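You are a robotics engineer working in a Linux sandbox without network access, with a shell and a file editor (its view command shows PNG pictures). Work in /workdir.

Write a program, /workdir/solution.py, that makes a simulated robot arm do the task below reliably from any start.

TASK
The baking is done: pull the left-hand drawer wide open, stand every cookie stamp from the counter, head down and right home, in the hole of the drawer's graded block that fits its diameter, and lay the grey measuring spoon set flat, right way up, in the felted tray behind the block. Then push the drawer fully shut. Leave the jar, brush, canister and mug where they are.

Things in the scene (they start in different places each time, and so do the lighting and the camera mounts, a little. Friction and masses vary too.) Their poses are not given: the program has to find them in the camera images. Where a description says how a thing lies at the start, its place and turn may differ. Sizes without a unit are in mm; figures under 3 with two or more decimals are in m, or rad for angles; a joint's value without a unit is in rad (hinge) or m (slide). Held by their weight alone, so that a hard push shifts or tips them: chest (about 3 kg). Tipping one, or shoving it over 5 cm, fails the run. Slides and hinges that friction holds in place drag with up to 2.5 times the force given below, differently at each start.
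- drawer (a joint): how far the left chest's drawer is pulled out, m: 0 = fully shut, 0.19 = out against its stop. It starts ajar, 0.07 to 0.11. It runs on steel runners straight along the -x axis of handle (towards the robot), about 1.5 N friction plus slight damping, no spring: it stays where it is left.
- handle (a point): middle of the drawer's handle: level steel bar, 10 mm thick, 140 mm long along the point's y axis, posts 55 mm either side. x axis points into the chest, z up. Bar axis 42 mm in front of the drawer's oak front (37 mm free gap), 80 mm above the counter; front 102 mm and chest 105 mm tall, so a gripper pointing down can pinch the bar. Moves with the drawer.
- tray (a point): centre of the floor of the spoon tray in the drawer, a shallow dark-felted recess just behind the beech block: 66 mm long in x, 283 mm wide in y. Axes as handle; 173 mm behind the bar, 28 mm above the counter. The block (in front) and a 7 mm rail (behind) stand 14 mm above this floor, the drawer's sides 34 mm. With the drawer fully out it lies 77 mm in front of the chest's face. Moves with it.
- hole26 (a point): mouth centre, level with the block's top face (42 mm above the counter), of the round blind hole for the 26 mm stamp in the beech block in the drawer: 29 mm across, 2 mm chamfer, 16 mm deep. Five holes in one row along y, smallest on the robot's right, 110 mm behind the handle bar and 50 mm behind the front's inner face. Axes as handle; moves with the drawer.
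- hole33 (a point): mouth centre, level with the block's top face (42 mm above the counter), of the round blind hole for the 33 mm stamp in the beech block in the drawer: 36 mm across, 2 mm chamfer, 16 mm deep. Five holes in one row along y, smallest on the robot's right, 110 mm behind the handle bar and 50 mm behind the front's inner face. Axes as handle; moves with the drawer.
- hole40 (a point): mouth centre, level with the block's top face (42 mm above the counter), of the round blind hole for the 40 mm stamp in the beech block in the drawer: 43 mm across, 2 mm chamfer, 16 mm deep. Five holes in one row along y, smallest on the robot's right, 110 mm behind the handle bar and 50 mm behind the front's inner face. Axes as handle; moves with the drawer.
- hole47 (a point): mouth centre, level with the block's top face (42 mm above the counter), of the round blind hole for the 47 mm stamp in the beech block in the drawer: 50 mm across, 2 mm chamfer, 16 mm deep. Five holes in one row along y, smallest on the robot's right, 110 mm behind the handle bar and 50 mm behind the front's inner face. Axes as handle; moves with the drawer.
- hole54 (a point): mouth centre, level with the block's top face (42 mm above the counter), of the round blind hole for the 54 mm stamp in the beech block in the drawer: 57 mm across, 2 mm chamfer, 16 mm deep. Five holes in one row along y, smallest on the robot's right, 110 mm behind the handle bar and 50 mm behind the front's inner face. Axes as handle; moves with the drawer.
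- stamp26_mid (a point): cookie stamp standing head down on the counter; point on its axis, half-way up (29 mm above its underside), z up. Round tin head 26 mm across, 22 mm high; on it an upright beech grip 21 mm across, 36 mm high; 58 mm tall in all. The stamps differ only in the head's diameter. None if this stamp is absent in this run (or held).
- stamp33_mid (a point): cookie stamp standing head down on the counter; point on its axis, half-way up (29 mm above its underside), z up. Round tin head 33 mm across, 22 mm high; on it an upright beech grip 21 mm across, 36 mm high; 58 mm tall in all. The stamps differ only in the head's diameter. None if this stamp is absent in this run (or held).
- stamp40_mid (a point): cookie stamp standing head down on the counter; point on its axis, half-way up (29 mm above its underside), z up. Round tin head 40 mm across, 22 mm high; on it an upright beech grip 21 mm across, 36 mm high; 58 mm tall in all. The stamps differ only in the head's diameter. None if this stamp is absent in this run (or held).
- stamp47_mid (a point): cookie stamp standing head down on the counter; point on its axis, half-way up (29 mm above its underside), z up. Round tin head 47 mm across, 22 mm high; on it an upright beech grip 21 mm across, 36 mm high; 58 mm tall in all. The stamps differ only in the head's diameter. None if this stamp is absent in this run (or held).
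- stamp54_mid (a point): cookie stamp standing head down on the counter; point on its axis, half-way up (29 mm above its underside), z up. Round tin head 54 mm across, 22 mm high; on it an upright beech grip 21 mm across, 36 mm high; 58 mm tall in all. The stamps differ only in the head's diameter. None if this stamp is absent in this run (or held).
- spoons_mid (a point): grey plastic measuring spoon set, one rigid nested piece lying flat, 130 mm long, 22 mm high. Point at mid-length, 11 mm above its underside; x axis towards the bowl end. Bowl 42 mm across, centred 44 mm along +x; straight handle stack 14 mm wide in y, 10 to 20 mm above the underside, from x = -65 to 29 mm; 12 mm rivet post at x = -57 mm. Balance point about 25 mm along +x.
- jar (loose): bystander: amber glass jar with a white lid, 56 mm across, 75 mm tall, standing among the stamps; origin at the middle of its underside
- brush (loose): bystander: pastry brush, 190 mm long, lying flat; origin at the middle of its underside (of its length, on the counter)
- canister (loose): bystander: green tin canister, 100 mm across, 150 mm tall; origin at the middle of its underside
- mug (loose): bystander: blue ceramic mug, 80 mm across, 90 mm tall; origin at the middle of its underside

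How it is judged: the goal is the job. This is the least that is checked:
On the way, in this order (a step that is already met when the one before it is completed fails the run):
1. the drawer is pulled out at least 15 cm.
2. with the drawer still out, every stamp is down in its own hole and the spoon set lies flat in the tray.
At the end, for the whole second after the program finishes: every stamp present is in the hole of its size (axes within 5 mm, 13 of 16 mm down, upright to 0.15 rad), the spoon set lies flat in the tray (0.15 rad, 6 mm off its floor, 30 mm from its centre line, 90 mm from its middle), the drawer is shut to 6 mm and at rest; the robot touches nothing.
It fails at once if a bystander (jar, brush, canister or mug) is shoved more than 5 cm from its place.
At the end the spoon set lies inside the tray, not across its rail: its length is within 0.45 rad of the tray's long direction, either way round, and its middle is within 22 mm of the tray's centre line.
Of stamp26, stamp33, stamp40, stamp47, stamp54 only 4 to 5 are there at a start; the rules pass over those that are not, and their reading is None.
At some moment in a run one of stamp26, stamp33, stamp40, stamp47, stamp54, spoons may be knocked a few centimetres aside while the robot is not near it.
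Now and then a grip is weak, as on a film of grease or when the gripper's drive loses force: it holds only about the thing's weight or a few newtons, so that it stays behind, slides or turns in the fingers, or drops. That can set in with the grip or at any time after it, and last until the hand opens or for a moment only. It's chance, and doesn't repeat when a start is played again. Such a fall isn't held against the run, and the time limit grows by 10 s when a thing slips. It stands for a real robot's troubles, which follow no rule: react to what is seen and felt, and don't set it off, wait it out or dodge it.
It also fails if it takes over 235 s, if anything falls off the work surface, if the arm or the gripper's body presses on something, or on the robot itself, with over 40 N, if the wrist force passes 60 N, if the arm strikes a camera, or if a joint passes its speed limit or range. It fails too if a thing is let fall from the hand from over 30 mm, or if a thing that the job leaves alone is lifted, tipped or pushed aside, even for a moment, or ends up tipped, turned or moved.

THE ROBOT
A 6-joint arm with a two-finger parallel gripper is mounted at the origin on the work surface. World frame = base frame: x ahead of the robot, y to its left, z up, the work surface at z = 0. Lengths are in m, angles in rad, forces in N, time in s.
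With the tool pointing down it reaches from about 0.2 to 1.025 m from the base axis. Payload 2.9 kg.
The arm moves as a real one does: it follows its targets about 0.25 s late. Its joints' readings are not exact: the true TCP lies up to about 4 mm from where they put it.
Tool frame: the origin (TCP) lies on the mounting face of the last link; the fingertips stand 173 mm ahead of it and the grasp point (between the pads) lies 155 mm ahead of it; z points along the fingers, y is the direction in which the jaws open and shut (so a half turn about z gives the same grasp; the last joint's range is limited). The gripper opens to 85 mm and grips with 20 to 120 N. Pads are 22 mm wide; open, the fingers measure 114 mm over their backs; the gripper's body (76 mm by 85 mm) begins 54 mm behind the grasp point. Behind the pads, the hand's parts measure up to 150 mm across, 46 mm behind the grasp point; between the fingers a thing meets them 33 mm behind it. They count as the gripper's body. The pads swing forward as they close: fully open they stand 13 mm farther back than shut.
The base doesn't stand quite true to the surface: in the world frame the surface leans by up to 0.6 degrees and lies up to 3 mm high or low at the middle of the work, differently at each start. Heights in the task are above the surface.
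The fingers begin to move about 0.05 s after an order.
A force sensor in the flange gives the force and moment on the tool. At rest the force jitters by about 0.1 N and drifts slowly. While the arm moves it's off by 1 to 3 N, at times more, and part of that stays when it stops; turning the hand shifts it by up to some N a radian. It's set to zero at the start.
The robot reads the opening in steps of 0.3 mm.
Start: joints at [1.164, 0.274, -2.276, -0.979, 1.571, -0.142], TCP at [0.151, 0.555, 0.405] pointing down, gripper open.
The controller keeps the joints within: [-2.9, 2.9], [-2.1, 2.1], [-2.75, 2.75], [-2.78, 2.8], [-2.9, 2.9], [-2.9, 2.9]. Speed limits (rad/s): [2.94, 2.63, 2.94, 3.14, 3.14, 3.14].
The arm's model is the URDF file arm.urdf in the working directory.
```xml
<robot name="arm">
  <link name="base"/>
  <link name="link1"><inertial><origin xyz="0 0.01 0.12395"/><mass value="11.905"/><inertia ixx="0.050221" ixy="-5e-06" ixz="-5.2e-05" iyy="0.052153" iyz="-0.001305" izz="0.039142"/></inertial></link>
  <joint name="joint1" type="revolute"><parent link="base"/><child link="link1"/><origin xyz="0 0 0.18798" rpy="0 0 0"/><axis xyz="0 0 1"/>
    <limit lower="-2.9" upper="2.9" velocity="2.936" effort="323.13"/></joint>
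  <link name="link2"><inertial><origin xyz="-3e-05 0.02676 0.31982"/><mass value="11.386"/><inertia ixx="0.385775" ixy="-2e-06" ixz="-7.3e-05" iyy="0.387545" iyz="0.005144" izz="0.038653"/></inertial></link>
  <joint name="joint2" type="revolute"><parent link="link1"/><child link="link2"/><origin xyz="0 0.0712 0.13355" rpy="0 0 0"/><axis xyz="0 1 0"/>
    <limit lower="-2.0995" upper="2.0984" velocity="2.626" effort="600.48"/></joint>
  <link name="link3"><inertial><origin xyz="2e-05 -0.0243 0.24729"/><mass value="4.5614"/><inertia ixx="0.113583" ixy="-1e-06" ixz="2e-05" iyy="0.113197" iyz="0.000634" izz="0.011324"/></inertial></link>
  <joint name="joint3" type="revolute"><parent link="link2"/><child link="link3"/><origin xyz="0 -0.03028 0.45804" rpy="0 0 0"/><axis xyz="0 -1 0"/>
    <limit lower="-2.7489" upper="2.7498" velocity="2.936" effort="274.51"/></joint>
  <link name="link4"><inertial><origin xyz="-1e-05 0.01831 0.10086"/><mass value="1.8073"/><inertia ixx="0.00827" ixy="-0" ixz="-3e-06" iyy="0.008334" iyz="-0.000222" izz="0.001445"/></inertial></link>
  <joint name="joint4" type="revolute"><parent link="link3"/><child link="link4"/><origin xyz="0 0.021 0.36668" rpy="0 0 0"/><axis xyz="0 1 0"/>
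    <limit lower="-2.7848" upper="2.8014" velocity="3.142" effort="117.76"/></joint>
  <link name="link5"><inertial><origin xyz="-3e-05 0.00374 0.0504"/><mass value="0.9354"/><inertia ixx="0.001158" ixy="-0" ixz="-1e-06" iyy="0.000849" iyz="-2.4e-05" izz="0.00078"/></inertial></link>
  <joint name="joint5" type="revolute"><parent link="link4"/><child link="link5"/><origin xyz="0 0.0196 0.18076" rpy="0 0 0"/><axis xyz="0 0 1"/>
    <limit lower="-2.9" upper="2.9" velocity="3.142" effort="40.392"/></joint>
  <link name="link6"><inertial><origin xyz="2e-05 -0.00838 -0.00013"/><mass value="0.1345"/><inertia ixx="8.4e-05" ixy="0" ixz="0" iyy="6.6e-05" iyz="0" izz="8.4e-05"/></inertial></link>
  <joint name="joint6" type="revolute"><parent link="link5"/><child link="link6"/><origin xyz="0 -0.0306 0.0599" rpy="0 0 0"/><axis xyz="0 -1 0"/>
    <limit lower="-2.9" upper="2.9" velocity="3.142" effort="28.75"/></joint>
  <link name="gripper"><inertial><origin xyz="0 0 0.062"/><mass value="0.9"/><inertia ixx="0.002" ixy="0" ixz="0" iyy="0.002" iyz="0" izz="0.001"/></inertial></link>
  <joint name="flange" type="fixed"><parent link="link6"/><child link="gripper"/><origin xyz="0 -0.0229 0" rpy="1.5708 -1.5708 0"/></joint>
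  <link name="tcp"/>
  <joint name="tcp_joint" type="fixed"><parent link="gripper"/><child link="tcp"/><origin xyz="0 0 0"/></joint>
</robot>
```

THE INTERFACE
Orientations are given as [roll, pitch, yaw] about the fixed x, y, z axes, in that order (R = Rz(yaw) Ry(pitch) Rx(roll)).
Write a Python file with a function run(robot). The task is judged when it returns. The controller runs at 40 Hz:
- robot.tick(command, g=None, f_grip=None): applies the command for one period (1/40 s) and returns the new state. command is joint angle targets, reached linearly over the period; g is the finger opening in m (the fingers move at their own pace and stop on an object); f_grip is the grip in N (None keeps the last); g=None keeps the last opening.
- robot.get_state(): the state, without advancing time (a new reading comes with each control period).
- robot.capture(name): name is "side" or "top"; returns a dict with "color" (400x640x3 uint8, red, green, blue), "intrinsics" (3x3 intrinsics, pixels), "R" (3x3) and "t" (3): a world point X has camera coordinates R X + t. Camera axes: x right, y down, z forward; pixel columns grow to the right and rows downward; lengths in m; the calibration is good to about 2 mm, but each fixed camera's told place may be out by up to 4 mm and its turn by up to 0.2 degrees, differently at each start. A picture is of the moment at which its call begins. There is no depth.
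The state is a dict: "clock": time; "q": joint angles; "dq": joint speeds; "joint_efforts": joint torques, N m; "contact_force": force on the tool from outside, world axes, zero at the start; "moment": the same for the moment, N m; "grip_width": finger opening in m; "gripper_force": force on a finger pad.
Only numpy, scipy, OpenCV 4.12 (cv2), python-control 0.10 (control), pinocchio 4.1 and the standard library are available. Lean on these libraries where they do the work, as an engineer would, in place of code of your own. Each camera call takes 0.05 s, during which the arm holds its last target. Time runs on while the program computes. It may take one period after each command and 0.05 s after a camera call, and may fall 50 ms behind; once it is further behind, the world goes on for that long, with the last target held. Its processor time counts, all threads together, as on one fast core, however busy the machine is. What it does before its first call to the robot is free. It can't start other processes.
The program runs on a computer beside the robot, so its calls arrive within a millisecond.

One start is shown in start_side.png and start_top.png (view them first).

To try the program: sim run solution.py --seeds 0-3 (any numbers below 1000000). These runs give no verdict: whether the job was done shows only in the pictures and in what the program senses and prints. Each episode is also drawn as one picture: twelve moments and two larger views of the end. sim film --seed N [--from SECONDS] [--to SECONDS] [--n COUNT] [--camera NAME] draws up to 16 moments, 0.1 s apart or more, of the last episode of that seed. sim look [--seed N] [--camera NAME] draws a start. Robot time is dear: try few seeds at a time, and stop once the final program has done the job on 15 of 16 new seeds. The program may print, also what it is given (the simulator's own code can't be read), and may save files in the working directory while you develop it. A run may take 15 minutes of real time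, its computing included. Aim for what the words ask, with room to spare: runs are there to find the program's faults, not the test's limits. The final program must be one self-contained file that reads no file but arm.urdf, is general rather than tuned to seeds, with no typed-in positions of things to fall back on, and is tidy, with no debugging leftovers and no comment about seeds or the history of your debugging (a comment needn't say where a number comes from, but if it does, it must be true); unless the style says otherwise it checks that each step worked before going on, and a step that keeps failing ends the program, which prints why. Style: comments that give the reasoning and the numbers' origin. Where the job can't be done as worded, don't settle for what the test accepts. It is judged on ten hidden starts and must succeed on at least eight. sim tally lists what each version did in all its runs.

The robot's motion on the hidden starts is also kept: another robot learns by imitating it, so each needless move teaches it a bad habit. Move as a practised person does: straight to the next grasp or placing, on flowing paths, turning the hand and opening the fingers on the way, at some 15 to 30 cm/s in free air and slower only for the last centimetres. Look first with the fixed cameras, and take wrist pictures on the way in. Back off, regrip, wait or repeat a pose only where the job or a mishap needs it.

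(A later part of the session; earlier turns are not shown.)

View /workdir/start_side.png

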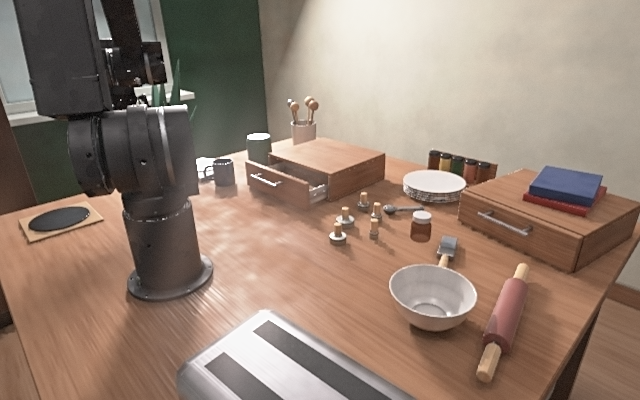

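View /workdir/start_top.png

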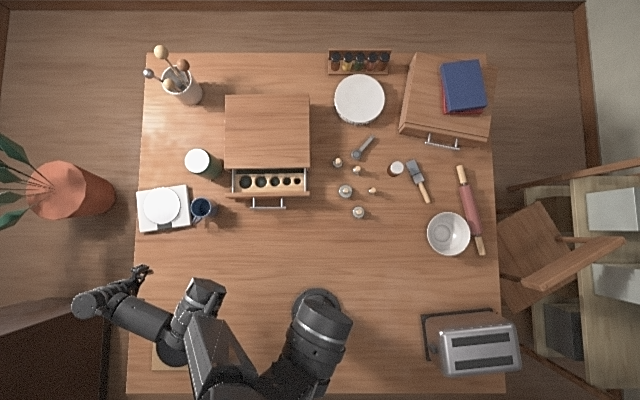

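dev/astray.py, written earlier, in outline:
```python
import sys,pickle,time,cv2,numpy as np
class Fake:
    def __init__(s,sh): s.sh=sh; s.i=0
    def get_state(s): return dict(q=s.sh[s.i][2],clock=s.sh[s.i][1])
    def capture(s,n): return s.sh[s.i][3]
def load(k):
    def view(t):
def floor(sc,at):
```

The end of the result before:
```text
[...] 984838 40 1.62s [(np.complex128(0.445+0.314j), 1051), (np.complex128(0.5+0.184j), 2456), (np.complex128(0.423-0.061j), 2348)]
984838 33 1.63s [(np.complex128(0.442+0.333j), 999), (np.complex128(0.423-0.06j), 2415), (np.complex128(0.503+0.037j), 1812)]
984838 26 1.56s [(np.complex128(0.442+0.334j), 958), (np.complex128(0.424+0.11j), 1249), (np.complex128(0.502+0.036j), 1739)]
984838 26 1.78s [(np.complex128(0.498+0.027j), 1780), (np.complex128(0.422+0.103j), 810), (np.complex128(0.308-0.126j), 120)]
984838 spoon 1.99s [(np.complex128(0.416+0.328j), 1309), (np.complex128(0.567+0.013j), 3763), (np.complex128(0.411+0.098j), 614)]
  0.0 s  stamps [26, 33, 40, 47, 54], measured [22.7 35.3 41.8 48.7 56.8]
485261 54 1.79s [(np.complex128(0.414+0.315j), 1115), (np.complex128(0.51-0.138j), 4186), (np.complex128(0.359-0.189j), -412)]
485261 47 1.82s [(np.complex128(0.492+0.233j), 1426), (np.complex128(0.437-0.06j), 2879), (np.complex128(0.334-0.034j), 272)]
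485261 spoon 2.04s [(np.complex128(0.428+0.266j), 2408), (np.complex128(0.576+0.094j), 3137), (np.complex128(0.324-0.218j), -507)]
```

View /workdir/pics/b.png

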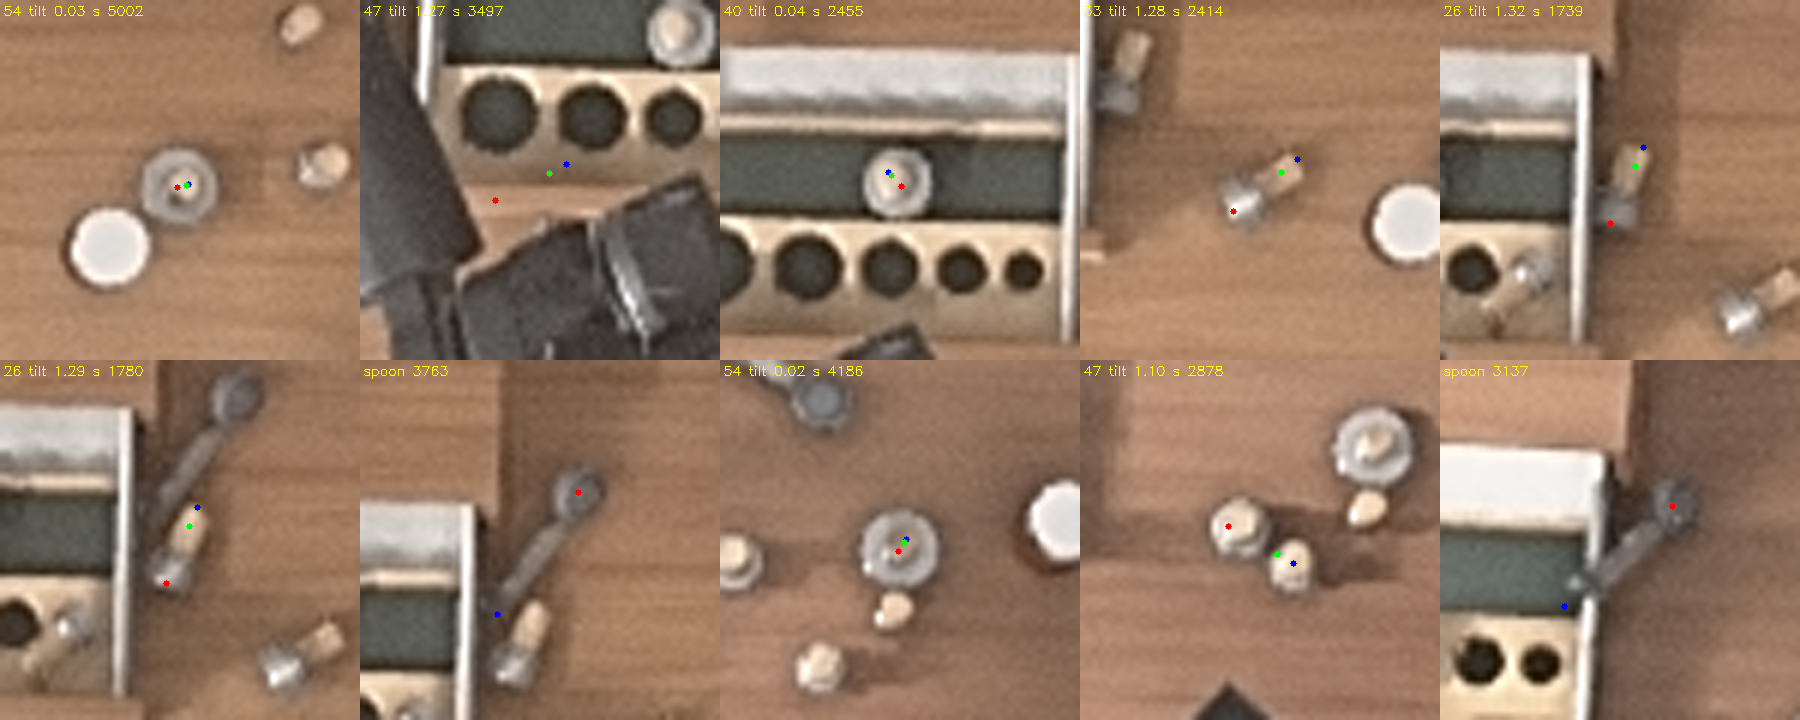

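```bash
cd /workdir && cat > dev/t7.py <<'EOF'
from astray import *
J,view=load(984838); sc=J.scene
th=lambda: sc.discs()[1:]+[(a,.03,s/2e3) for s,a in sc.standing.items()]
B=Backdrop(view(0),th()); sc.drawer=Frame(sc.shut.world(-.186),sc.shut.yaw); O=[]
for i in (5,6,7):
    v=view(i); sc.update(v); B.renew(v,th()); O.append(v.plain*(1-.5*v.hidden))
O.append(B.lit_like(v)[0])
cv2.imwrite('pics/b.png',np.vstack([np.hstack(O[:2]),np.hstack(O[2:])]))
J,view=load(485261); sc=J.scene
sc.standing[54]=.51-.138j; sc.standing.pop(47); sc.drawer=Frame(sc.shut.world(-.186),sc.shut.yaw)
print(sc.standing)
for t in (16.3,20.4,23.9,24.5,25.7,28.5,33.0):
    v=view(t); print(t,[(np.round(b,3),round(d)) for b,d in find_blobs(v,sc.discs()) if abs(b-.45+.1j)<.12])
    for s,a in sc.standing.items():
        f=sc.refit(v,s,a); print('  ',s,v.sees(a,.032),np.round((f.at-a)*1e3,1),round(f.cost),f.shade.round(),f.grey.round(2))
EOF
cd dev; cd ..; PYTHONPATH=dev OMP_NUM_THREADS=1 python3 dev/t7.py
```

View /workdir/pics/b.png

```text
Traceback (most recent call last):
  File "/workdir/dev/t7.py", line 1, in <module>
    from astray import *
  File "/workdir/dev/astray.py", line 1, in <module>
    import sys,pickle,time,cv2,numpy as np
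ModuleNotFoundError: No module named 'cv2'
```

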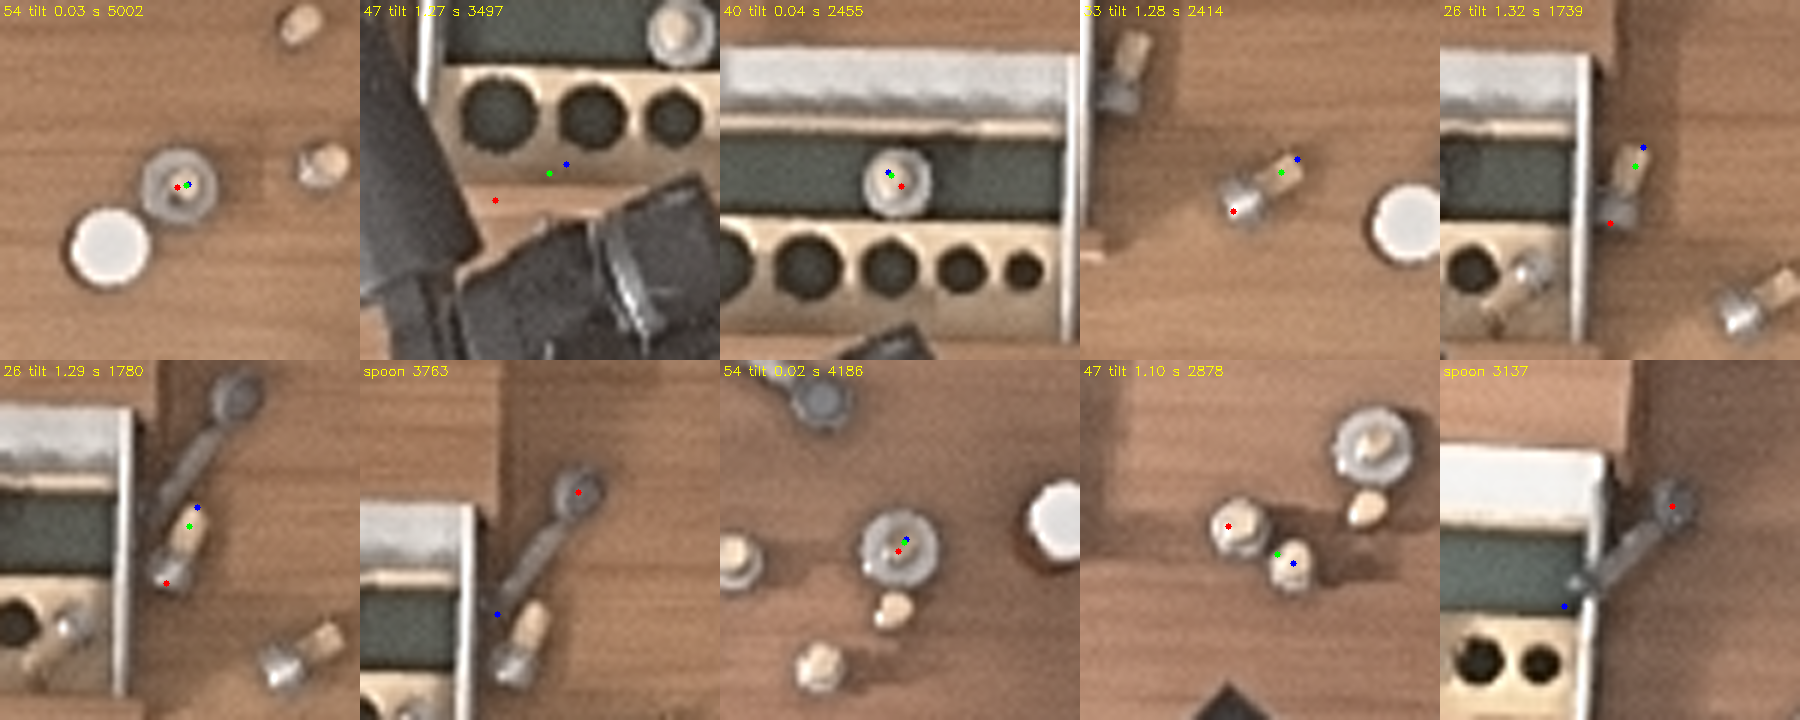

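```bash
cd /workdir && OMP_NUM_THREADS=1 python3 dev/t7.py
```

View /workdir/pics/b.png

```text
  0.0 s  stamps [26, 33, 40, 47, 54], measured [26.1 34.1 39.5 47.3 54.7]
  0.0 s  stamps [26, 33, 40, 47, 54], measured [22.7 35.3 41.8 48.7 56.8]
{26: np.complex128(0.462628706537863-0.13158843784584737j), 33: np.complex128(0.42399164594723643-0.08223028070629951j), 40: np.complex128(0.496656629965387-0.021837759766626143j), 54: (0.51-0.138j)}
16.3 [(np.complex128(0.494-0.021j), 40), (np.complex128(0.421-0.079j), 32)]
   26 True (1.5+0.5j) 819 [205. 196. 103. 104. 112.] [ 0.28  0.38  0.92  0.13 -0.03]
   33 True (-0.3+0.6j) 831 [202. 180. 159. 111. 118.] [ 0.33  0.4   0.95  0.15 -0.03]
   40 True (-0.4-0.2j) 712 [214. 148. 171.  93. 127.] [ 0.32  0.35  0.94  0.14 -0.01]
   54 True (-1.3+0.5j) 970 [184. 169. 177. 122. 109.] [0.23 0.34 1.   0.19 0.08]
20.4 [(np.complex128(0.494-0.021j), 39), (np.complex128(0.422-0.08j), 33)]
   26 True (-0+1.3j) 658 [188. 176.  95. 117. 115.] [ 0.27  0.37  0.92  0.12 -0.04]
   33 True (-0.2+0.1j) 762 [204. 188. 172. 119. 128.] [ 0.38  0.43  0.97  0.16 -0.02]
   40 True (-0.4+0.2j) 534 [205. 140. 168.  93. 121.] [ 0.26  0.35  0.94  0.14 -0.01]
   54 True (-1.2+0.6j) 634 [145. 146. 159. 106. 103.] [0.21 0.31 0.98 0.17 0.08]
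23.9 [(np.complex128(0.495-0.021j), 40), (np.complex128(0.422-0.079j), 32)]
   26 True (1.9+0.3j) 798 [206. 197. 113. 103. 112.] [ 0.27  0.39  0.92  0.13 -0.03]
   33 True (-0.3+0.5j) 801 [202. 178. 161. 106. 119.] [ 0.33  0.4   0.95  0.15 -0.02]
   40 True (-0.3-0.2j) 699 [214. 148. 172.  93. 127.] [ 0.33  0.35  0.94  0.14 -0.01]
   54 True (-1.4+0.5j) 972 [183. 169. 177. 123. 109.] [0.23 0.34 1.   0.19 0.08]
24.5 [(np.complex128(0.494-0.021j), 41), (np.complex128(0.421-0.079j), 32)]
   26 True (0.9+0.8j) 795 [200. 190.  97. 107. 111.] [ 0.27  0.39  0.92  0.13 -0.03]
   33 True (-0.6+0.5j) 853 [201. 178. 162. 106. 118.] [ 0.35  0.41  0.95  0.15 -0.02]
   40 True (-0.4-0j) 668 [213. 151. 172.  94. 127.] [ 0.32  0.36  0.94  0.14 -0.01]
   54 True (-1.4+0.6j) 1020 [185. 168. 175. 123. 108.] [0.22 0.34 1.   0.19 0.08]
25.7 [(np.complex128(0.494-0.022j), 42), (np.complex128(0.422-0.08j), 32)]
   26 True (1.9+0.3j) 792 [207. 195. 110. 105. 112.] [ 0.27  0.38  0.92  0.13 -0.03]
   33 True (-0.3+0.1j) 780 [210. 180. 165. 113. 120.] [ 0.38  0.4   0.95  0.15 -0.01]
   40 True (-0.3-0.3j) 717 [200. 137. 172.  89. 124.] [ 0.29  0.35  0.94  0.14 -0.01]
   54 True (-1.3+0.5j) 944 [192. 168. 181. 124. 112.] [0.23 0.35 1.01 0.19 0.08]
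28.5 [(np.complex128(0.437-0.06j), 53)]
   26 True (1.2+0.4j) 605 [214. 191. 112. 100. 109.] [ 0.38  0.39  0.92  0.13 -0.03]
   33 True (1.4+2.3j) 2654 [211. 215. 153. 133. 116.] [0.46 0.43 0.95 0.11 0.12]
   40 True (-2.8-1.9j) 1658 [120. 120. 120. 121. 122.] [-0.17 -0.02  0.58 -0.05 -0.06]
   54 True (-1.4+0.7j) 609 [157. 151. 159. 102. 101.] [0.19 0.31 0.98 0.16 0.09]
33.0 [(np.complex128(0.437-0.059j), 50)]
   26 True (0.2+1.4j) 728 [204. 182.  81.  99. 105.] [ 0.31  0.39  0.92  0.12 -0.03]
   33 True (1.3+2.4j) 2450 [202. 199. 142. 124. 102.] [0.37 0.39 0.94 0.11 0.12]
   40 True 0j 1749 [147. 150. 147. 137. 146.] [-0.21 -0.09  0.5  -0.12 -0.06]
   54 True (-1.3+0.5j) 998 [183. 184. 176. 123. 110.] [0.24 0.35 1.   0.19 0.08]
[ WARN:0@3.052] global loadsave.cpp:1063 imwrite_ Unsupported depth image for selected encoder is fallbacked to CV_8U.
```

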